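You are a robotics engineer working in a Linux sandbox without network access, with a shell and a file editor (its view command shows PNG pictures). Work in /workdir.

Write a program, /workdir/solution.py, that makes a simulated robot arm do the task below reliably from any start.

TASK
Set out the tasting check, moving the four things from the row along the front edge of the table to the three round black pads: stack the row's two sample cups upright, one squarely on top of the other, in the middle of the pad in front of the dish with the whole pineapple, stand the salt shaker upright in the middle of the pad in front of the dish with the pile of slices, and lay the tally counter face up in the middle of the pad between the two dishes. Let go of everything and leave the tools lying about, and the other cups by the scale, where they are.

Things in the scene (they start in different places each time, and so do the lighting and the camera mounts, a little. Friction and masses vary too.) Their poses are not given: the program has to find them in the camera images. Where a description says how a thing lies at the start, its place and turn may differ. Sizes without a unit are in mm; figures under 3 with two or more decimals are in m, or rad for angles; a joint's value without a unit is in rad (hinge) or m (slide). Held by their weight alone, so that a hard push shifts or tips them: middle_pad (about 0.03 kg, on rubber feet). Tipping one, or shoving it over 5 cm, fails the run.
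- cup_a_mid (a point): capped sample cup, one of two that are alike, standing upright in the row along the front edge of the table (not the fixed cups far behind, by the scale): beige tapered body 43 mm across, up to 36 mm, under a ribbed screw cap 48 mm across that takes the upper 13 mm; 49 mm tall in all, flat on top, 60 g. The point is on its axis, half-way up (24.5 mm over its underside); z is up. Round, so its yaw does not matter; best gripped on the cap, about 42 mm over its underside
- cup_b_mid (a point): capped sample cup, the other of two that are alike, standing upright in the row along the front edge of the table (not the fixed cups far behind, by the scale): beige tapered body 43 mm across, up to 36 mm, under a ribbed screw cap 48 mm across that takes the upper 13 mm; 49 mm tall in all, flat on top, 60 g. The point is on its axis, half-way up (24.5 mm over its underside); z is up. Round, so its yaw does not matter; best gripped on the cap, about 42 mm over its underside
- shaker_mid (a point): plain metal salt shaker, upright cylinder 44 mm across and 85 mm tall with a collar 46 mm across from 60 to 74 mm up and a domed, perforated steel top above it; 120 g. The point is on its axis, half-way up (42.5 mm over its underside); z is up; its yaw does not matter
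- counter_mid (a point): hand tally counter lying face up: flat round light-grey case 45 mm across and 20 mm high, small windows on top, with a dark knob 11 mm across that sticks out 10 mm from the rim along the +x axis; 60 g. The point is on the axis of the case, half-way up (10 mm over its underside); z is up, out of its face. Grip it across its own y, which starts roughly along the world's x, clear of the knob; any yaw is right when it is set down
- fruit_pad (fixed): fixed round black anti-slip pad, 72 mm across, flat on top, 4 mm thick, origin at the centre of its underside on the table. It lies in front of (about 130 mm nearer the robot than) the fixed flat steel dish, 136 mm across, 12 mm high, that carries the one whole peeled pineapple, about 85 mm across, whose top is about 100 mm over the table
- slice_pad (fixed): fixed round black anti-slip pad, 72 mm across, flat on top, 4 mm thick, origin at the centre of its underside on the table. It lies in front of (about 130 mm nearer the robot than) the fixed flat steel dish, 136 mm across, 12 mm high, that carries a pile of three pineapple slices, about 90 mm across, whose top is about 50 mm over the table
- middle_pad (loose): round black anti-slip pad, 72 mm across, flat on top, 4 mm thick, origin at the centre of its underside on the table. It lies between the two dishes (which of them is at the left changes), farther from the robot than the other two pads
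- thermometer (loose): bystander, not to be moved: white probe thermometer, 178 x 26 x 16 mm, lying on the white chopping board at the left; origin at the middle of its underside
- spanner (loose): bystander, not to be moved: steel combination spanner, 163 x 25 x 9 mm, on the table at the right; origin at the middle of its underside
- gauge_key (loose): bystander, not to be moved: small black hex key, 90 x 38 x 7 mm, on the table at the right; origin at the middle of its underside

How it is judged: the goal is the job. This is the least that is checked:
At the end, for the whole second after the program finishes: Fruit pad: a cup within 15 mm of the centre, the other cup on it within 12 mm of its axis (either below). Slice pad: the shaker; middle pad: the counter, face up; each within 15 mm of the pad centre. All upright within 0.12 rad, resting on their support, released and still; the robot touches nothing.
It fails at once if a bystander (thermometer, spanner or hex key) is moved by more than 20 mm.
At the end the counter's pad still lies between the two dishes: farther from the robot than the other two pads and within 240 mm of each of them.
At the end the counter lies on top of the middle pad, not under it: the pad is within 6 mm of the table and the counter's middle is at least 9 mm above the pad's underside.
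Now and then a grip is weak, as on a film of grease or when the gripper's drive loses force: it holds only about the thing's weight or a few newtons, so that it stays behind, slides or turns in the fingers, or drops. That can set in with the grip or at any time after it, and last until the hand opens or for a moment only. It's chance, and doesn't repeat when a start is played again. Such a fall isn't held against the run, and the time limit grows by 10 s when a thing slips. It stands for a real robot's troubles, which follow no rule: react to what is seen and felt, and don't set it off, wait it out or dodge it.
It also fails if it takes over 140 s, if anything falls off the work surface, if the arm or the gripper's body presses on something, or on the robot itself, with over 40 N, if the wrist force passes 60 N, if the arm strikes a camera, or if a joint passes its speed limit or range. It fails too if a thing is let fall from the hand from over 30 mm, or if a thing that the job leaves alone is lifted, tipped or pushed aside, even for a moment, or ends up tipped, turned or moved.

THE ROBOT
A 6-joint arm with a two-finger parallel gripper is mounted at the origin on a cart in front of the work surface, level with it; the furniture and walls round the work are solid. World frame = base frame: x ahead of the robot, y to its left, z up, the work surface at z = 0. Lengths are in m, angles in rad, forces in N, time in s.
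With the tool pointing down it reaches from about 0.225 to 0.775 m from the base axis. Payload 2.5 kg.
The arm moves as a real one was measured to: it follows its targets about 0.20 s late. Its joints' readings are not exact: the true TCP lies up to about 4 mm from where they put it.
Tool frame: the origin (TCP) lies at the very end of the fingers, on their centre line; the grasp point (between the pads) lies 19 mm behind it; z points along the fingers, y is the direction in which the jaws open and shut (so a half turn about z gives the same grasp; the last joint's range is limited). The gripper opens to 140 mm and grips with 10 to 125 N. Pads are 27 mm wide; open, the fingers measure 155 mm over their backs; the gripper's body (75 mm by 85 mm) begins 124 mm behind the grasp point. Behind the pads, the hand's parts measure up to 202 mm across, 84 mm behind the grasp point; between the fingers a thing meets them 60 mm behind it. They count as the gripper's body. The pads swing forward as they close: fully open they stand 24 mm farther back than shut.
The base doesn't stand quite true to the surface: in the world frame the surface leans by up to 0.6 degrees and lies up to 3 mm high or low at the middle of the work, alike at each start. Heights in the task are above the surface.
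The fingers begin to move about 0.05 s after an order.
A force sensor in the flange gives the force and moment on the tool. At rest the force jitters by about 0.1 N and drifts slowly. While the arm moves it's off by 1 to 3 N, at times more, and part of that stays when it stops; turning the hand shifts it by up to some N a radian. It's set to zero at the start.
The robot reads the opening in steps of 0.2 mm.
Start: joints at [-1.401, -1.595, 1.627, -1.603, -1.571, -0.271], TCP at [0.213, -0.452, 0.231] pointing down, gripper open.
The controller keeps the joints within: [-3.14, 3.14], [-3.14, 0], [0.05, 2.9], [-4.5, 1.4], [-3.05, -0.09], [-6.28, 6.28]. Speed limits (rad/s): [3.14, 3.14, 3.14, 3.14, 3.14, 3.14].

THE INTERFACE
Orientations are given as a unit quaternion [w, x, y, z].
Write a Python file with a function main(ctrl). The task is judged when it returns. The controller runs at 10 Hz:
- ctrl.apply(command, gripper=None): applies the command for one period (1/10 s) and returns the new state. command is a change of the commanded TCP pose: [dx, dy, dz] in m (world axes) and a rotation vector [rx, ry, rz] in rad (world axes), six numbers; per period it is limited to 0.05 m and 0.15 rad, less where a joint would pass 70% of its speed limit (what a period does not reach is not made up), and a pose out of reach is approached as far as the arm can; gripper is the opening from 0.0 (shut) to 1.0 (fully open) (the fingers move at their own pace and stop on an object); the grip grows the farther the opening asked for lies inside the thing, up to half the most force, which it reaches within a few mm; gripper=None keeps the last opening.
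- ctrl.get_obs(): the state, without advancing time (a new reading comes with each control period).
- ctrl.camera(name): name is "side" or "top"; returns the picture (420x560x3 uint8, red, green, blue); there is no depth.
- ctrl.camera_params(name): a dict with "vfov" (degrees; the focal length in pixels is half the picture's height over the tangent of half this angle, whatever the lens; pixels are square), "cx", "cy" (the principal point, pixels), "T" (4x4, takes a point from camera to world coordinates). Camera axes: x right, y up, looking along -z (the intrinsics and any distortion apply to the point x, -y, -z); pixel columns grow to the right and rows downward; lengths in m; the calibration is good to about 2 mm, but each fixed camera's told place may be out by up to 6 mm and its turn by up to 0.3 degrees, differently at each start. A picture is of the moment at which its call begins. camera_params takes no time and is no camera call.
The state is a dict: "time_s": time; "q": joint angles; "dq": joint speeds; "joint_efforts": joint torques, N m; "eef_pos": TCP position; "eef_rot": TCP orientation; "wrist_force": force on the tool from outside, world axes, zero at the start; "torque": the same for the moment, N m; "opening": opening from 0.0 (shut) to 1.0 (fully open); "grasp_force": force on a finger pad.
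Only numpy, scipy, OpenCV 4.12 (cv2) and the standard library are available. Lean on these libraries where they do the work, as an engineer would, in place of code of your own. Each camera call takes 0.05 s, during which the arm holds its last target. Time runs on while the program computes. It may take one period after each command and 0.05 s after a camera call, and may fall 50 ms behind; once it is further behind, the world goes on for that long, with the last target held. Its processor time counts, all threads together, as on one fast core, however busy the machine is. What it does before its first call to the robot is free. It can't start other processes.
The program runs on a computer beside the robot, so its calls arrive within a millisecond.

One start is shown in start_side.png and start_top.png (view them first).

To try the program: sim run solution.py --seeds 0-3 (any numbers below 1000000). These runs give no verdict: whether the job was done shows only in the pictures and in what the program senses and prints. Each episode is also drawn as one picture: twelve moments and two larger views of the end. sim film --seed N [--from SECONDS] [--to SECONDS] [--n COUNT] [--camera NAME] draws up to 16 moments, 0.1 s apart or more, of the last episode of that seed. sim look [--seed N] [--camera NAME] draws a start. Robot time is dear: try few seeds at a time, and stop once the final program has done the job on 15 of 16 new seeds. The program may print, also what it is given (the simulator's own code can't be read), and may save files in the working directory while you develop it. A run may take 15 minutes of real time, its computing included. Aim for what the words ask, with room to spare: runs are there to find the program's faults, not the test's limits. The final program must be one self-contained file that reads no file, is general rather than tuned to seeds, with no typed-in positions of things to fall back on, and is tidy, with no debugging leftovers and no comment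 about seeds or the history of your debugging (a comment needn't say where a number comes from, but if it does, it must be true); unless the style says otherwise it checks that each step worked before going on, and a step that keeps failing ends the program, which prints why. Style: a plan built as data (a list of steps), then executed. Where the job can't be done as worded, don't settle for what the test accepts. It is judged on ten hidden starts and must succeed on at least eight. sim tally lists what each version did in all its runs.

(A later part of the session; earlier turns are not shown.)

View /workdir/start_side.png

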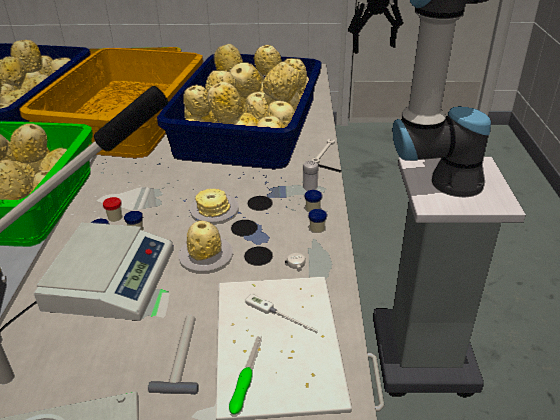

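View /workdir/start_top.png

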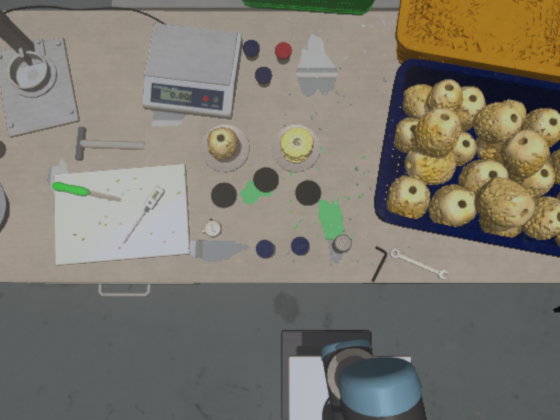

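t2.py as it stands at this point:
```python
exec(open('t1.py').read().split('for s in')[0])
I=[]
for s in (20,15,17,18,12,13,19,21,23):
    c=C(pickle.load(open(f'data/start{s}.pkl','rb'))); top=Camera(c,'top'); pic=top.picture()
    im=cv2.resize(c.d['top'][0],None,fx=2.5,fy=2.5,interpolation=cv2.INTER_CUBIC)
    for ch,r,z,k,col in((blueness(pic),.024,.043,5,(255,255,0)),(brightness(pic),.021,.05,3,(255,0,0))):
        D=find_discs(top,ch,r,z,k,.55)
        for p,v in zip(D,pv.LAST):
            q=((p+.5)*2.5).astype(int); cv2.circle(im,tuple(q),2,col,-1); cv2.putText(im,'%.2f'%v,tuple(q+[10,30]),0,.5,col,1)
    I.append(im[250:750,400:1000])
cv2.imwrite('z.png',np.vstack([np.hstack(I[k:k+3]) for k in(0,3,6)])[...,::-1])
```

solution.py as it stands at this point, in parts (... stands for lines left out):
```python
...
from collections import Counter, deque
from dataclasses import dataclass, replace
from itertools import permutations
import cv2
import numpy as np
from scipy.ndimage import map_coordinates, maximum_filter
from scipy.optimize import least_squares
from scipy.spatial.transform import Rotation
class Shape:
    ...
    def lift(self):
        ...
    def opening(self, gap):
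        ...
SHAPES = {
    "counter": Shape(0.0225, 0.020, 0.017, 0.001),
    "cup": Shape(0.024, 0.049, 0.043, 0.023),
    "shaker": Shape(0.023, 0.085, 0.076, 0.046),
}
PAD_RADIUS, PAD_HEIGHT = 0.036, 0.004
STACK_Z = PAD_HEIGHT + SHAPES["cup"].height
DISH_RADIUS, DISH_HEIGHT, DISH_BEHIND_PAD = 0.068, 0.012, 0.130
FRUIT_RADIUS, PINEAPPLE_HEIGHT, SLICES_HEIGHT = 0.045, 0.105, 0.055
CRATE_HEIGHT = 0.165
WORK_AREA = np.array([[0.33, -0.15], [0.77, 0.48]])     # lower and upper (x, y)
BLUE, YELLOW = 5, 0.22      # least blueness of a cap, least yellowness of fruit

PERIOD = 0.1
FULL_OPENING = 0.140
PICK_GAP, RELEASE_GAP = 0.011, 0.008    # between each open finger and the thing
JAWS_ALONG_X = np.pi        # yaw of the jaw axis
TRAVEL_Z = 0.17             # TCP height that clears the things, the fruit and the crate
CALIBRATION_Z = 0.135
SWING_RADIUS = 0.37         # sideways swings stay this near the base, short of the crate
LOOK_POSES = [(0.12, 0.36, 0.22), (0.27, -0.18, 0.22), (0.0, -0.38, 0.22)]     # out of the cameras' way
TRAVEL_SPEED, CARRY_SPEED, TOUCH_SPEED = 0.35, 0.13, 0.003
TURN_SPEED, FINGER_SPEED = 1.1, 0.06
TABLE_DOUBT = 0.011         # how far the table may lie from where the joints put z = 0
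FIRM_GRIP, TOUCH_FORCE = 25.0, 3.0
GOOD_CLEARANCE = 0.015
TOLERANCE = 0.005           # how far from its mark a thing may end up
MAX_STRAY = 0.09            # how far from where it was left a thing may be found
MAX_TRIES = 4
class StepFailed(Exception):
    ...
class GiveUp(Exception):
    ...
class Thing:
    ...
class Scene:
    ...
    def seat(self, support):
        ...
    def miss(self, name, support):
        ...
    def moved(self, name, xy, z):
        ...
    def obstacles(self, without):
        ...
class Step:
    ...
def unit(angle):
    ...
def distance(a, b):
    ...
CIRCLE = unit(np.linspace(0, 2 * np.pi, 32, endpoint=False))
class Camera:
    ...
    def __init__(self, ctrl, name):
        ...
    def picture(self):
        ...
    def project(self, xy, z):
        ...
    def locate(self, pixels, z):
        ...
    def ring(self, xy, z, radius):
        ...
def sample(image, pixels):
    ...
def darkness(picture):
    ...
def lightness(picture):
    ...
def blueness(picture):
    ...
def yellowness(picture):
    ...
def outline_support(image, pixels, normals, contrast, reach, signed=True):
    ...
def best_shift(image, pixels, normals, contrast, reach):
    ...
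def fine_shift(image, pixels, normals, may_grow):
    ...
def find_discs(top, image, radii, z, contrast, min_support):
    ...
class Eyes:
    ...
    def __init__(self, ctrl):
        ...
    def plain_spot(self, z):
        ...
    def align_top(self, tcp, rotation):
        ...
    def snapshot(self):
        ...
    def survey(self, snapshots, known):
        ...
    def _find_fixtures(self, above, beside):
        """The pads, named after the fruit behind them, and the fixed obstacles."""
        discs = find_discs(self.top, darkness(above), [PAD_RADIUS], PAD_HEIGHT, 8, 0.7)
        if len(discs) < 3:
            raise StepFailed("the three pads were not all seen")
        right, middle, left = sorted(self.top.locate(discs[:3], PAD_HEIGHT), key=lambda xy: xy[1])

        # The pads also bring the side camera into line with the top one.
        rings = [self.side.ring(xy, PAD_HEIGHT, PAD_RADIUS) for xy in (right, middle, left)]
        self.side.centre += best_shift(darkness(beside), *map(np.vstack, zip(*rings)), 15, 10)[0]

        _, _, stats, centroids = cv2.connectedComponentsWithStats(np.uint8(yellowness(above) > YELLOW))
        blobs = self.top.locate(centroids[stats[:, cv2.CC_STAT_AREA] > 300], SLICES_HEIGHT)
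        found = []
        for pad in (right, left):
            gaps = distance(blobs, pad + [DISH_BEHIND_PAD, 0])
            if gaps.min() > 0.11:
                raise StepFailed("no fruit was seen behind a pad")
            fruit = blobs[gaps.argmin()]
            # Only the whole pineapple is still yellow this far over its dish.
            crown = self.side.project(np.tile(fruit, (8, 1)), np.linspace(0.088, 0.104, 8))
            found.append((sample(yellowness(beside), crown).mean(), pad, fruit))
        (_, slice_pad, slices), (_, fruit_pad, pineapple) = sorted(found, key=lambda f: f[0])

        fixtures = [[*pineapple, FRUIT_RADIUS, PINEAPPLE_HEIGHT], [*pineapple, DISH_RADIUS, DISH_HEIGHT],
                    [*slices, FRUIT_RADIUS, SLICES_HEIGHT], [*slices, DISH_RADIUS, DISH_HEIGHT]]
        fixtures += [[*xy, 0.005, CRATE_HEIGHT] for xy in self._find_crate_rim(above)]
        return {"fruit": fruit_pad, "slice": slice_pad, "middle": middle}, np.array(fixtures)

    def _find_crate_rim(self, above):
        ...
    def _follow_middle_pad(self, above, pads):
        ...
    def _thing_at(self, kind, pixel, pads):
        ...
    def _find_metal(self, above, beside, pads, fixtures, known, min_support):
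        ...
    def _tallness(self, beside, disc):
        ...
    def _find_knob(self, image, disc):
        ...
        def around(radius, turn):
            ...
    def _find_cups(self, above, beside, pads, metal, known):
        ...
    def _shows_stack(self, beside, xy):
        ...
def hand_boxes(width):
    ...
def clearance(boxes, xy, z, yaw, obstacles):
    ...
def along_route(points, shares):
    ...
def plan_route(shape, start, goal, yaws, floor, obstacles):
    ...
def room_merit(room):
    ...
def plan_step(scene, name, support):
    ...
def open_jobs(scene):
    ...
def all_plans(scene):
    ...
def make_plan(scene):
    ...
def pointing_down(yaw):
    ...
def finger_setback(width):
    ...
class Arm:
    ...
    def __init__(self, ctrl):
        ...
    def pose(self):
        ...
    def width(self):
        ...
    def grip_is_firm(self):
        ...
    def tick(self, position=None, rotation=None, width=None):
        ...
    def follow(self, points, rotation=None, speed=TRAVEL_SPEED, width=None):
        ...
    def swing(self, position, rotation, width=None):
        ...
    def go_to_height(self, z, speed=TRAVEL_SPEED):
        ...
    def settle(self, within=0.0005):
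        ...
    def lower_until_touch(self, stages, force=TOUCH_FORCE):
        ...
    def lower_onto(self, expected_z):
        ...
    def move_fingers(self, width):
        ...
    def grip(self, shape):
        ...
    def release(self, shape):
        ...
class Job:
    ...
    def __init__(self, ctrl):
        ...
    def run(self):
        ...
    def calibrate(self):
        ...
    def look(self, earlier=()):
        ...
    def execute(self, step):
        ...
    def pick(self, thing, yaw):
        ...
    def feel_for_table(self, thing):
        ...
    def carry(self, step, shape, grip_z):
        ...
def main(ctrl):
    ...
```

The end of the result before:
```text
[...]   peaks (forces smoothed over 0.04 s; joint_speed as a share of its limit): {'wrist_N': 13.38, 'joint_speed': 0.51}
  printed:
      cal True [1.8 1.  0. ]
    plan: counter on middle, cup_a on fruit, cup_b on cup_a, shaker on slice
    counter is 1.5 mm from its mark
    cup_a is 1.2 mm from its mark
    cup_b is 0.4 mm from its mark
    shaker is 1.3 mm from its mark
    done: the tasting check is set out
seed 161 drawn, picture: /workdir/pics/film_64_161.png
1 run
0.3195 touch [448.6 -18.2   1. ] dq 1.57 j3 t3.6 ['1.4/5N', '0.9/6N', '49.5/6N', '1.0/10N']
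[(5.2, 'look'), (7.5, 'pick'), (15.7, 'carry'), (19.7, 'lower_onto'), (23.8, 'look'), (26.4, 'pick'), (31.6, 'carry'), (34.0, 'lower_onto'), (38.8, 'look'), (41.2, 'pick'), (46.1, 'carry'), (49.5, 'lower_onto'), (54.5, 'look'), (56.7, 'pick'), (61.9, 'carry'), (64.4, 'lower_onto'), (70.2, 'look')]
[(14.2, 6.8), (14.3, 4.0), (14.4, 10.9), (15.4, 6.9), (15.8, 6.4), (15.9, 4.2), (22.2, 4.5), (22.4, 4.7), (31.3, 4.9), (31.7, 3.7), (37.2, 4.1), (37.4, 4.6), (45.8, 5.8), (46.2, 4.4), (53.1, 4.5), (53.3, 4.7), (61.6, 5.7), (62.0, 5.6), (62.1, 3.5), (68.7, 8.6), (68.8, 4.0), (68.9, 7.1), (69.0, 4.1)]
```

```bash
cd /workdir; md5sum solution.py; sim run solution.py --seeds 2000-2003; sim run solution.py --seeds 2004-2007
```

```text
d97c3060dfad7ecdeeccf2b707da664a  solution.py
seed 2000: ran (76.1 s, 0.2 s of it while the program computed)
  peaks (forces smoothed over 0.04 s; joint_speed as a share of its limit): {'wrist_N': 8.95, 'joint_speed': 0.5}
  printed:
    plan: counter on middle, cup_a on fruit, cup_b on cup_a, shaker on slice
    counter is 0.6 mm from its mark
    cup_a is 1.2 mm from its mark
    the grip is weak (2 N)
    cup_b is 0.6 mm from its mark
    shaker is 1.4 mm from its mark
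    done: the tasting check is set out
seed 2001: ran (79.81 s, 0.21 s of it while the program computed)
  peaks (forces smoothed over 0.04 s; joint_speed as a share of its limit): {'wrist_N': 10.07, 'joint_speed': 0.51}
  printed:
    plan: counter on middle, cup_a on fruit, cup_b on cup_a, shaker on slice
    the grip is weak (2 N)
    the grip is weak (1 N)
    counter is 0.4 mm from its mark
    cup_a is 1.4 mm from its mark
    cup_b is 0.9 mm from its mark
    shaker is 1.1 mm from its mark
    done: the tasting check is set out
seed 2002: ran (76.33 s, 0.12 s of it while the program computed)
  peaks (forces smoothed over 0.04 s; joint_speed as a share of its limit): {'wrist_N': 10.95, 'joint_speed': 0.51}
  printed:
    plan: counter on middle, cup_a on fruit, cup_b on cup_a, shaker on slice
    counter is 0.7 mm from its mark
    cup_a is 0.6 mm from its mark
    cup_b is 1.4 mm from its mark
    shaker is 1.0 mm from its mark
    done: the tasting check is set out
seed 2003: ran (77.23 s, 0.12 s of it while the program computed)
  peaks (forces smoothed over 0.04 s; joint_speed as a share of its limit): {'wrist_N': 11.53, 'joint_speed': 0.5}
  printed:
    plan: counter on middle, cup_b on fruit, cup_a on cup_b, shaker on slice
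    counter is 1.0 mm from its mark
    cup_b is 0.8 mm from its mark
    cup_a is 1.3 mm from its mark
    shaker is 1.9 mm from its mark
    done: the tasting check is set out
seed 2000 drawn, picture: /workdir/pics/film_68_2000.png
seed 2001 drawn, picture: /workdir/pics/film_68_2001.png
seed 2002 drawn, picture: /workdir/pics/film_68_2002.png
seed 2003 drawn, picture: /workdir/pics/film_68_2003.png
4 run
seed 2004: ran (75.03 s, 0.12 s of it while the program computed)
  peaks (forces smoothed over 0.04 s; joint_speed as a share of its limit): {'wrist_N': 10.38, 'joint_speed': 0.5}
  printed:
    plan: counter on middle, cup_a on fruit, cup_b on cup_a, shaker on slice
    counter is 0.6 mm from its mark
    cup_a is 1.6 mm from its mark
    cup_b is 0.9 mm from its mark
    shaker is 1.2 mm from its mark
    done: the tasting check is set out
seed 2005: ran (73.49 s, 0.19 s of it while the program computed)
  peaks (forces smoothed over 0.04 s; joint_speed as a share of its limit): {'wrist_N': 17.08, 'joint_speed': 0.51}
  printed:
    plan: counter on middle, cup_a on fruit, cup_b on cup_a, shaker on slice
    counter is 0.3 mm from its mark
    cup_a is 0.6 mm from its mark
    cup_b is 0.6 mm from its mark
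    shaker is 0.7 mm from its mark
    done: the tasting check is set out
seed 2006: ran (74.75 s, 0.25 s of it while the program computed)
  peaks (forces smoothed over 0.04 s; joint_speed as a share of its limit): {'wrist_N': 8.64, 'joint_speed': 0.5}
  printed:
    plan: counter on middle, cup_a on fruit, cup_b on cup_a, shaker on slice
    counter is 0.9 mm from its mark
    cup_a is 1.5 mm from its mark
    cup_b is 1.0 mm from its mark
    shaker is 1.3 mm from its mark
    done: the tasting check is set out
seed 2007: ran (78.12 s, 0.42 s of it while the program computed)
  peaks (forces smoothed over 0.04 s; joint_speed as a share of its limit): {'wrist_N': 13.58, 'joint_speed': 0.5}
  printed:
    plan: counter on middle, cup_a on fruit, cup_b on cup_a, shaker on slice
    counter is 0.8 mm from its mark
    cup_a is 0.8 mm from its mark
    cup_b is 1.2 mm from its mark
    shaker is 2.8 mm from its mark
    done: the tasting check is set out
seed 2004 drawn, picture: /workdir/pics/film_72_2004.png
seed 2005 drawn, picture: /workdir/pics/film_72_2005.png
seed 2006 drawn, picture: /workdir/pics/film_72_2006.png
seed 2007 drawn, picture: /workdir/pics/film_72_2007.png
4 run
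```

```bash
cd /workdir; sim run solution.py --seeds 2008-2011; sim run solution.py --seeds 2012-2015
python3 - <<'E'
import cv2,glob,numpy as np
for k in (0,1):
    I=[]
    for s in range(2000+8*k,2008+8*k):
        im=cv2.imread(glob.glob(f'pics/film_*_{s}.png')[0]); v=np.hstack([im[780:1010,110:510],im[810:1040,730:1000]]); v=cv2.resize(v,None,fx=1.35,fy=1.35,interpolation=cv2.INTER_CUBIC); cv2.putText(v,str(s),(5,25),0,.8,(0,0,255),2); I.append(v)
    cv2.imwrite(f'end{k}.png',np.vstack([np.hstack(I[j:j+2]) for j in range(0,8,2)]))
E
```

View /workdir/end0.png

View /workdir/end1.png

```text
seed 2008: ran (73.78 s, 0.08 s of it while the program computed)
  peaks (forces smoothed over 0.04 s; joint_speed as a share of its limit): {'wrist_N': 14.1, 'joint_speed': 0.49}
  printed:
    plan: cup_b on fruit, cup_a on cup_b, counter on middle, shaker on slice
    cup_b is 0.4 mm from its mark
    cup_a is 0.4 mm from its mark
    the grip is weak (2 N)
    counter is 1.5 mm from its mark
    shaker is 0.9 mm from its mark
    done: the tasting check is set out
seed 2009: ran (75.4 s, 0.1 s of it while the program computed)
  peaks (forces smoothed over 0.04 s; joint_speed as a share of its limit): {'wrist_N': 10.5, 'joint_speed': 0.5}
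  printed:
    plan: cup_a on fruit, cup_b on cup_a, counter on middle, shaker on slice
    cup_a is 1.5 mm from its mark
    cup_b is 0.7 mm from its mark
    counter is 1.8 mm from its mark
    shaker is 1.2 mm from its mark
    done: the tasting check is set out
seed 2010: ran (76.58 s, 0.38 s of it while the program computed)
  peaks (forces smoothed over 0.04 s; joint_speed as a share of its limit): {'wrist_N': 11.98, 'joint_speed': 0.5}
  printed:
    plan: cup_b on fruit, cup_a on cup_b, shaker on slice, counter on middle
    cup_b is 0.6 mm from its mark
    cup_a is 1.0 mm from its mark
    shaker is 1.1 mm from its mark
    counter is 1.2 mm from its mark
    done: the tasting check is set out
seed 2011: ran (12.5 s)
  peaks (forces smoothed over 0.04 s; joint_speed as a share of its limit): {'wrist_N': 2.41, 'joint_speed': 0.51}
  printed:
    looking: no fruit was seen behind a pad
    looking: no fruit was seen behind a pad
    looking: no fruit was seen behind a pad
    stopped: something is out of sight or has fallen over
seed 2008 drawn, picture: /workdir/pics/film_76_2008.png
seed 2009 drawn, picture: /workdir/pics/film_76_2009.png
seed 2010 drawn, picture: /workdir/pics/film_76_2010.png
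seed 2011 drawn, picture: /workdir/pics/film_76_2011.png
4 run
seed 2012: ran (75.23 s, 0.23 s of it while the program computed)
  peaks (forces smoothed over 0.04 s; joint_speed as a share of its limit): {'wrist_N': 15.3, 'joint_speed': 0.51}
  printed:
    plan: counter on middle, cup_a on fruit, cup_b on cup_a, shaker on slice
    counter is 1.5 mm from its mark
    cup_a is 0.7 mm from its mark
    cup_b is 1.7 mm from its mark
    shaker is 1.2 mm from its mark
    done: the tasting check is set out
seed 2013: ran (78.85 s, 0.15 s of it while the program computed)
  peaks (forces smoothed over 0.04 s; joint_speed as a share of its limit): {'wrist_N': 10.85, 'joint_speed': 0.51}
  printed:
    plan: counter on middle, cup_a on fruit, cup_b on cup_a, shaker on slice
    counter is 1.0 mm from its mark
    cup_a is 0.9 mm from its mark
    the grip is weak (2 N)
    cup_b is 1.4 mm from its mark
    shaker is 2.7 mm from its mark
    done: the tasting check is set out
seed 2014: ran (73.78 s, 0.07 s of it while the program computed)
  peaks (forces smoothed over 0.04 s; joint_speed as a share of its limit): {'wrist_N': 11.07, 'joint_speed': 0.5}
  printed:
    plan: counter on middle, cup_a on fruit, cup_b on cup_a, shaker on slice
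    counter is 1.9 mm from its mark
    cup_a is 1.1 mm from its mark
    cup_b is 2.0 mm from its mark
    shaker is 2.8 mm from its mark
    done: the tasting check is set out
seed 2015: ran (77.23 s, 0.13 s of it while the program computed)
  peaks (forces smoothed over 0.04 s; joint_speed as a share of its limit): {'wrist_N': 10.75, 'joint_speed': 0.5}
  printed:
    plan: counter on middle, cup_a on fruit, cup_b on cup_a, shaker on slice
    counter is 0.8 mm from its mark
    cup_a is 0.5 mm from its mark
    cup_b is 1.2 mm from its mark
    shaker is 1.5 mm from its mark
    done: the tasting check is set out
seed 2012 drawn, picture: /workdir/pics/film_80_2012.png
seed 2013 drawn, picture: /workdir/pics/film_80_2013.png
seed 2014 drawn, picture: /workdir/pics/film_80_2014.png
seed 2015 drawn, picture: /workdir/pics/film_80_2015.png
4 run
```

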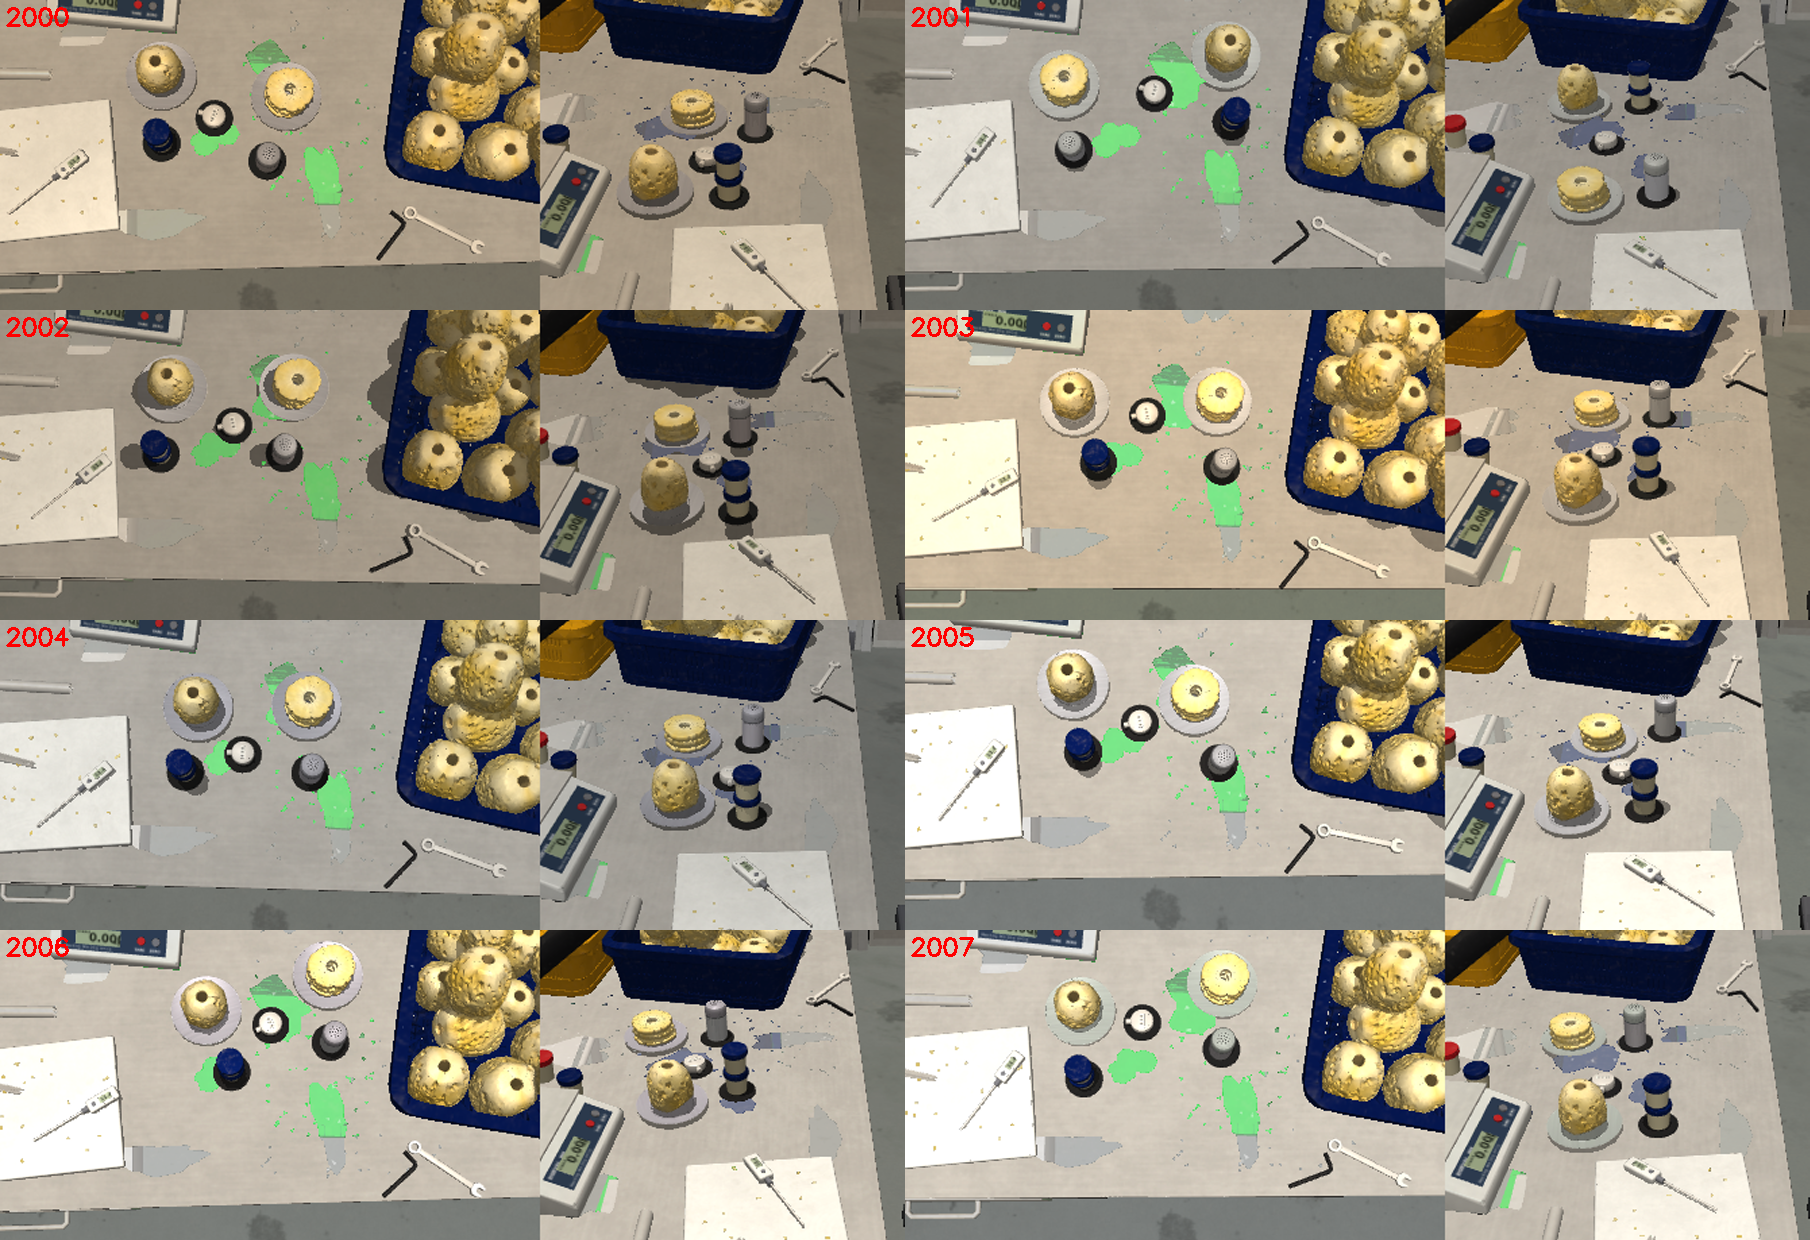

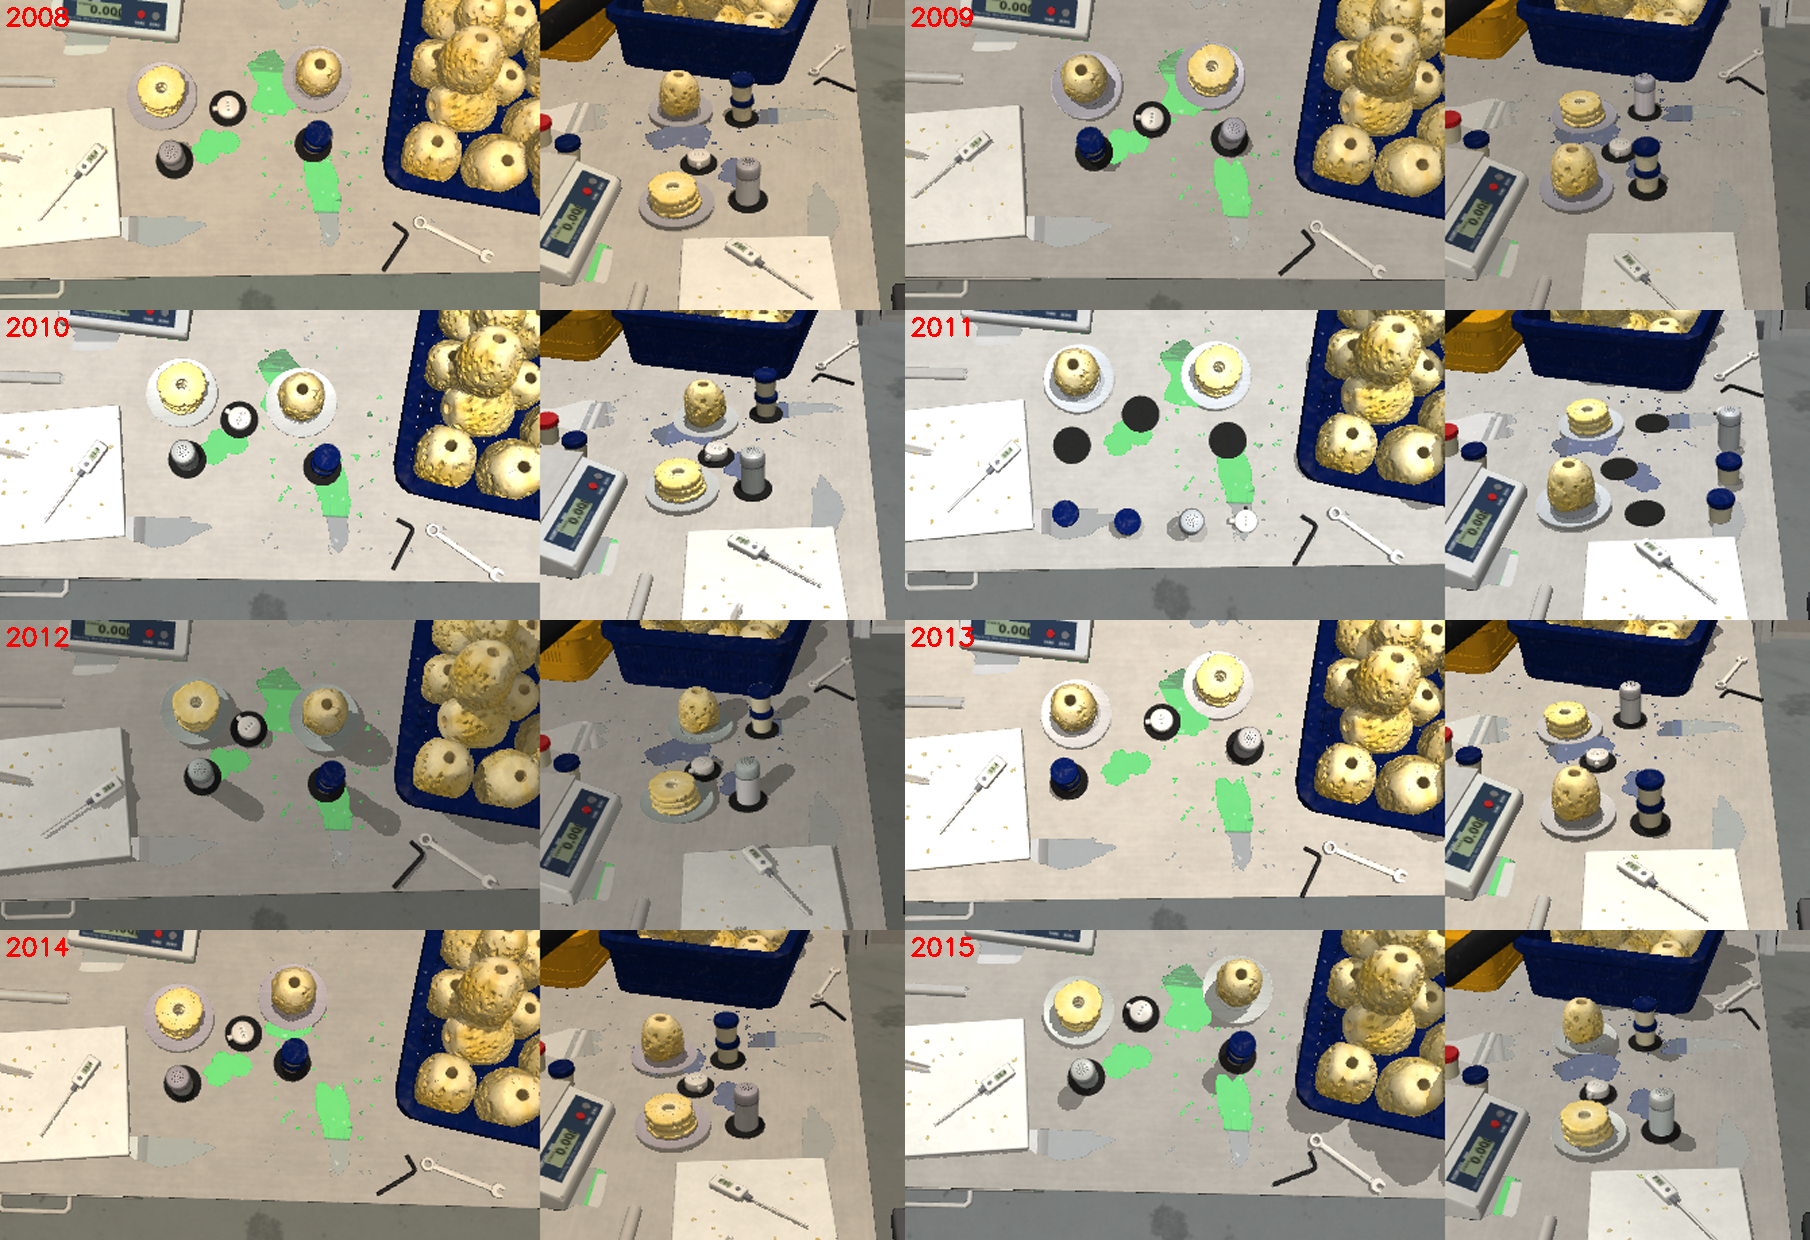

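```bash
cd /workdir; for s in $(seq 2000 2015); do f=$(sim look --seed $s --camera top | awk '{print $2}'); mv $f looks/$s.png; done
python3 - <<'E'
import pickle,numpy as np,glob
from solution import *
np.set_printoptions(precision=2,suppress=True,linewidth=200)
d=pickle.load(open('data/start0.pkl','rb'))
class C:
    def camera(s,n): return d[n][0]
    def camera_params(s,n): return d[n+'_p']
top=Eyes(C()).top; R=[]
for f in sorted(glob.glob('looks/*.png')):
    a=cv2.imread(f)[...,::-1].astype('f4'); y=yellowness(a)
    r,m,l=sorted(top.locate(find_discs(top,darkness(a),[.036],.004,8,.7)[:3],.004),key=lambda p:p[1])
    tb=np.median(sample(y,top.project(np.vstack([p+.05*CIRCLE for p in (r,m,l)]),0))); out=[]
    for thr in (YELLOW,min(YELLOW,tb+.14)):
        _,_,st,ce=cv2.connectedComponentsWithStats(np.uint8(y>thr)); k=st[:,4]>300; B=top.locate(ce[k],.055)
        out.append([(int(st[k,4][distance(B,p+[.13,0]).argmin()])) for p in(r,l)])
    R.append((min(out[0]) if max(out[0])<2000 else 0,f[6:-4],round(float(tb),2),out))
print(*sorted(R)[:8],sep='\n'); print(np.percentile([r[2] for r in R],[0,10,50,90,100]))
a=cv2.imread('looks/2011.png')[...,::-1].astype('f4'); print(yellowness(a)[120:170:4,285:325:4])
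E
```

```text
(445, '185', 0.09, [[545, 445], [545, 445]])
(518, '196', 0.05, [[518, 595], [622, 695]])
(529, '2013', 0.08, [[529, 655], [529, 655]])
(550, '114', 0.09, [[656, 550], [656, 550]])
(554, '160', 0.05, [[554, 587], [670, 683]])
(558, '201', 0.05, [[620, 558], [677, 635]])
(560, '150', 0.06, [[577, 560], [633, 648]])
(562, '219', 0.09, [[567, 562], [567, 562]])
[0.02 0.05 0.08 0.11 0.14]
[[ 0.05 -0.01  0.   -0.01  0.04  0.02  0.01  0.02  0.2   0.24]
 [-0.01  0.    0.    0.    0.02  0.02  0.18  0.24  0.23  0.22]
 [ 0.   -0.01  0.01  0.02  0.02  0.2   0.21  0.17  0.12  0.11]
 [-0.02 -0.02 -0.02  0.02  0.01  0.28  0.21  0.11  0.16  0.17]
 [-0.02 -0.02  0.    0.02  0.01  0.24  0.21  0.1   0.15  0.18]
 [ 0.04 -0.02  0.    0.02  0.01  0.26  0.17  0.13  0.09  0.08]
 [ 0.05 -0.02 -0.01  0.02  0.01  0.19  0.21  0.21  0.19  0.14]
 [-0.02 -0.03 -0.02 -0.01  0.01  0.09  0.24  0.25  0.26  0.2 ]
 [-0.03 -0.04 -0.03 -0.01 -0.01 -0.01  0.21  0.23  0.25  0.27]
 [-0.05 -0.05 -0.04 -0.04 -0.01 -0.02 -0.02 -0.01  0.09  0.03]
 [ 0.04  0.   -0.04 -0.04 -0.04 -0.02 -0.01 -0.01 -0.02 -0.01]
 [ 0.05  0.04  0.05  0.05  0.05  0.06  0.05  0.03  0.    0.01]
 [ 0.05  0.05  0.05  0.05  0.06  0.05  0.05  0.05  0.05  0.05]]
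```

```bash
cd /workdir; cp solution.py before.py; python3 - <<'E'
s=open('solution.py').read()
a='''        _, _, stats, centroids = cv2.connectedComponentsWithStats(np.uint8(yellowness(above) > YELLOW))
'''
assert a in s
s=s.replace(a,'''        # Fruit is yellower than the table round the pads, whatever the colour of the light.
        yellow = yellowness(above)
        table = np.median(sample(yellow, self.top.project(middle + 2 * PAD_RADIUS * CIRCLE, 0)))
        _, _, stats, centroids = cv2.connectedComponentsWithStats(np.uint8(yellow > max(table, 0.05) + 0.1))
''')
s=s.replace("# least blueness of a cap, least yellowness of fruit","# least blueness of a cap, most yellowness of metal")
open('solution.py','w').write(s)
E
cat > t9.py <<'E'
import pickle,numpy as np,glob,cv2,before,solution
from solution import distance
class C:
    def camera(s,n): return d[n][0]
    def camera_params(s,n): return d[n+'_p']
d=pickle.load(open('data/start0.pkl','rb')); R=[];G=[]
for f in sorted(glob.glob('looks/*.png')):
    a=cv2.imread(f)[...,::-1].astype('f4'); o=[]
    for m in (before,solution):
        try: o.append(m.Eyes(C())._find_fixtures(a,a*0+100))
        except m.StepFailed as x: print(f,m.__name__,x)
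    if len(o)==2: R.append((round(distance(o[0][1][:4,:2],o[1][1][:4,:2]).max()*1e3,1),f))
    G+=[distance(o[-1][1][0,:2],o[-1][0]['fruit']),distance(o[-1][1][2,:2],o[-1][0]['slice'])]
print(sorted(R)[-6:],np.median([r[0] for r in R]),'pad-dish',min(G),max(G))
same=0
for s in range(34):
    d=pickle.load(open(f'data/start{s}.pkl','rb')); o=[]
    for m in (before,solution):
        e=m.Eyes(C()); o.append(e._find_fixtures(*e.snapshot())[0]['fruit'])
    same+=np.allclose(*o)
print(same,'of 34 same fruit pad')
E
python3 t9.py
```

```text
looks/2011.png before no fruit was seen behind a pad
[(np.float64(3.7), 'looks/155.png'), (np.float64(3.7), 'looks/201.png'), (np.float64(4.1), 'looks/196.png'), (np.float64(4.5), 'looks/185.png'), (np.float64(4.7), 'looks/2010.png'), (np.float64(4.9), 'looks/150.png')] 0.4 pad-dish 0.12040580530199144 0.13335158826753496
34 of 34 same fruit pad
```

```bash
cd /workdir; sim run solution.py --seeds 2011,3000,3001,3002; sim tally solution.py | tail -15; diff before.py solution.py; python3 - <<'E'
import cv2,glob,numpy as np,os
I=[]
for s in (2011,3000,3001,3002):
    im=cv2.imread(max(glob.glob(f'pics/film_*_{s}.png'),key=os.path.getmtime)); v=np.hstack([im[780:1010,110:510],im[810:1040,730:1000]]); v=cv2.resize(v,None,fx=1.35,fy=1.35,interpolation=cv2.INTER_CUBIC); cv2.putText(v,str(s),(5,25),0,.8,(0,0,255),2); I.append(v)
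cv2.imwrite('end0.png',np.vstack([np.hstack(I[j:j+2]) for j in (0,2)]))
E
grep -n -i "seed\|open(\|pickle" solution.py
```

View /workdir/end0.png

```text
seed 2011: ran (74.91 s, 0.11 s of it while the program computed)
  peaks (forces smoothed over 0.04 s; joint_speed as a share of its limit): {'wrist_N': 12.92, 'joint_speed': 0.51}
  printed:
    plan: counter on middle, cup_b on fruit, cup_a on cup_b, shaker on slice
    counter is 0.3 mm from its mark
    cup_b is 0.5 mm from its mark
    the grip is weak (2 N)
    cup_a is 1.0 mm from its mark
    shaker is 1.1 mm from its mark
    done: the tasting check is set out
seed 3000: ran (77.86 s, 0.16 s of it while the program computed)
  peaks (forces smoothed over 0.04 s; joint_speed as a share of its limit): {'wrist_N': 12.57, 'joint_speed': 0.51}
  printed:
    plan: counter on middle, cup_b on fruit, cup_a on cup_b, shaker on slice
    the grip is weak (19 N)
    counter is 1.6 mm from its mark
    the grip is weak (14 N)
    cup_b is 1.4 mm from its mark
    cup_a is 0.7 mm from its mark
    shaker is 2.3 mm from its mark
    done: the tasting check is set out
seed 3001: ran (78.09 s, 0.19 s of it while the program computed)
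  peaks (forces smoothed over 0.04 s; joint_speed as a share of its limit): {'wrist_N': 11.85, 'joint_speed': 0.5}
  printed:
    plan: counter on middle, cup_a on fruit, cup_b on cup_a, shaker on slice
    the grip is weak (3 N)
    counter is 0.8 mm from its mark
    the grip is weak (2 N)
    the grip is weak (1 N)
    cup_a is 0.9 mm from its mark
    cup_b is 0.8 mm from its mark
    shaker is 1.6 mm from its mark
    done: the tasting check is set out
seed 3002: ran (75.95 s, 0.25 s of it while the program computed)
  peaks (forces smoothed over 0.04 s; joint_speed as a share of its limit): {'wrist_N': 10.98, 'joint_speed': 0.49}
  printed:
    plan: counter on middle, cup_a on fruit, shaker on slice, cup_b on cup_a
    counter is 1.2 mm from its mark
    the grip is weak (12 N)
    cup_a is 0.7 mm from its mark
    shaker is 0.9 mm from its mark
    cup_b is 1.9 mm from its mark
    done: the tasting check is set out
seed 2011 drawn, picture: /workdir/pics/film_84_2011.png
seed 3000 drawn, picture: /workdir/pics/film_84_3000.png
seed 3001 drawn, picture: /workdir/pics/film_84_3001.png
seed 3002 drawn, picture: /workdir/pics/film_84_3002.png
4 run
versions 1-3: 37 runs
version 4, dev.py: 1 runs, on seeds 0; peak wrist force 11 N, highest fall 0 mm, largest shift of a thing to be left alone 0 mm
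version 5, dev.py: 4 runs, on seeds 3,117,177,187; peak wrist force 16 N, highest fall 0 mm, largest shift of a thing to be left alone 0 mm
version 6, dev.py: 4 runs, on seeds 5,20,145,204; peak wrist force 30 N, highest fall 0 mm, largest shift of a thing to be left alone 0 mm
version 7, dev.py: 1 runs, on seeds 20; peak wrist force 12 N, highest fall 0 mm, largest shift of a thing to be left alone 0 mm
version 8, dev1.py: 1 runs, on seeds 6; peak wrist force 12 N, highest fall 0 mm, largest shift of a thing to be left alone 0 mm
version 9, dev2.py: 1 runs, on seeds 9; peak wrist force 14 N, highest fall 14 mm, largest shift of a thing to be left alone 0 mm
version 10, solution.py: 8 runs, on seeds 1000-1007; peak wrist force 14 N, highest fall 6 mm, largest shift of a thing to be left alone 0 mm
version 11, dev.py: 2 runs, on seeds 1000,1004; peak wrist force 12 N, highest fall 0 mm, largest shift of a thing to be left alone 0 mm
version 12, solution.py: 4 runs, on seeds 161,183,1000,1004; peak wrist force 19 N, highest fall 0 mm, largest shift of a thing to be left alone 0 mm
version 13, dev.py: 1 runs, on seeds 161; peak wrist force 13 N, highest fall 0 mm, largest shift of a thing to be left alone 0 mm
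version 14, solution.py: 16 runs, on seeds 2000-2015; peak wrist force 17 N, highest fall 0 mm, largest shift of a thing to be left alone 0 mm
version 15, solution.py as it stands: 4 runs, on seeds 2011,3000-3002; peak wrist force 13 N, highest fall 0 mm, largest shift of a thing to be left alone 0 mm
47c47
< BLUE, YELLOW = 5, 0.22      # least blueness of a cap, least yellowness of fruit
---
> BLUE, YELLOW = 5, 0.22      # least blueness of a cap, most yellowness of metal
313c313,316
<         _, _, stats, centroids = cv2.connectedComponentsWithStats(np.uint8(yellowness(above) > YELLOW))
---
>         # Fruit is yellower than the table round the pads, whatever the colour of the light.
>         yellow = yellowness(above)
>         table = np.median(sample(yellow, self.top.project(middle + 2 * PAD_RADIUS * CIRCLE, 0)))
>         _, _, stats, centroids = cv2.connectedComponentsWithStats(np.uint8(yellow > max(table, 0.05) + 0.1))
```

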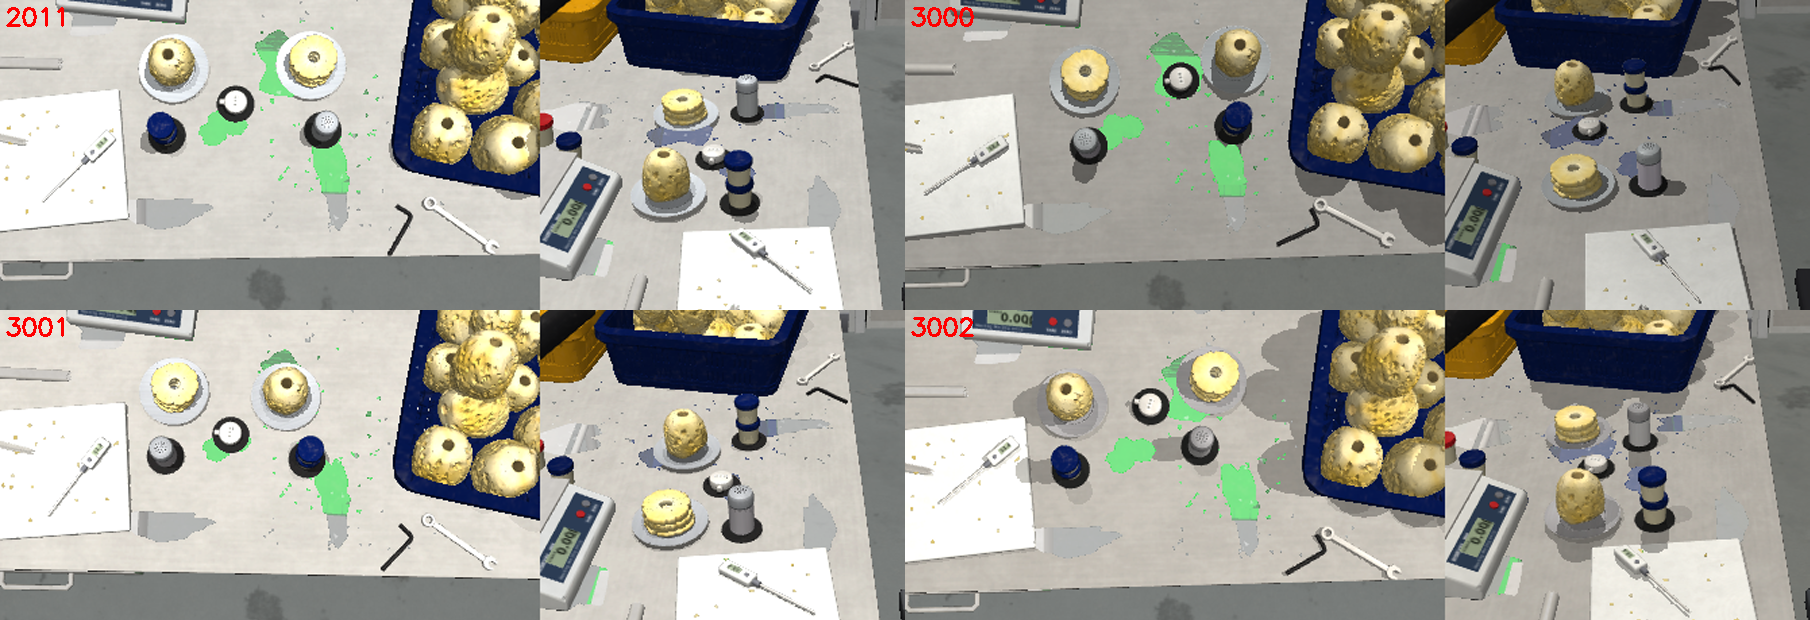

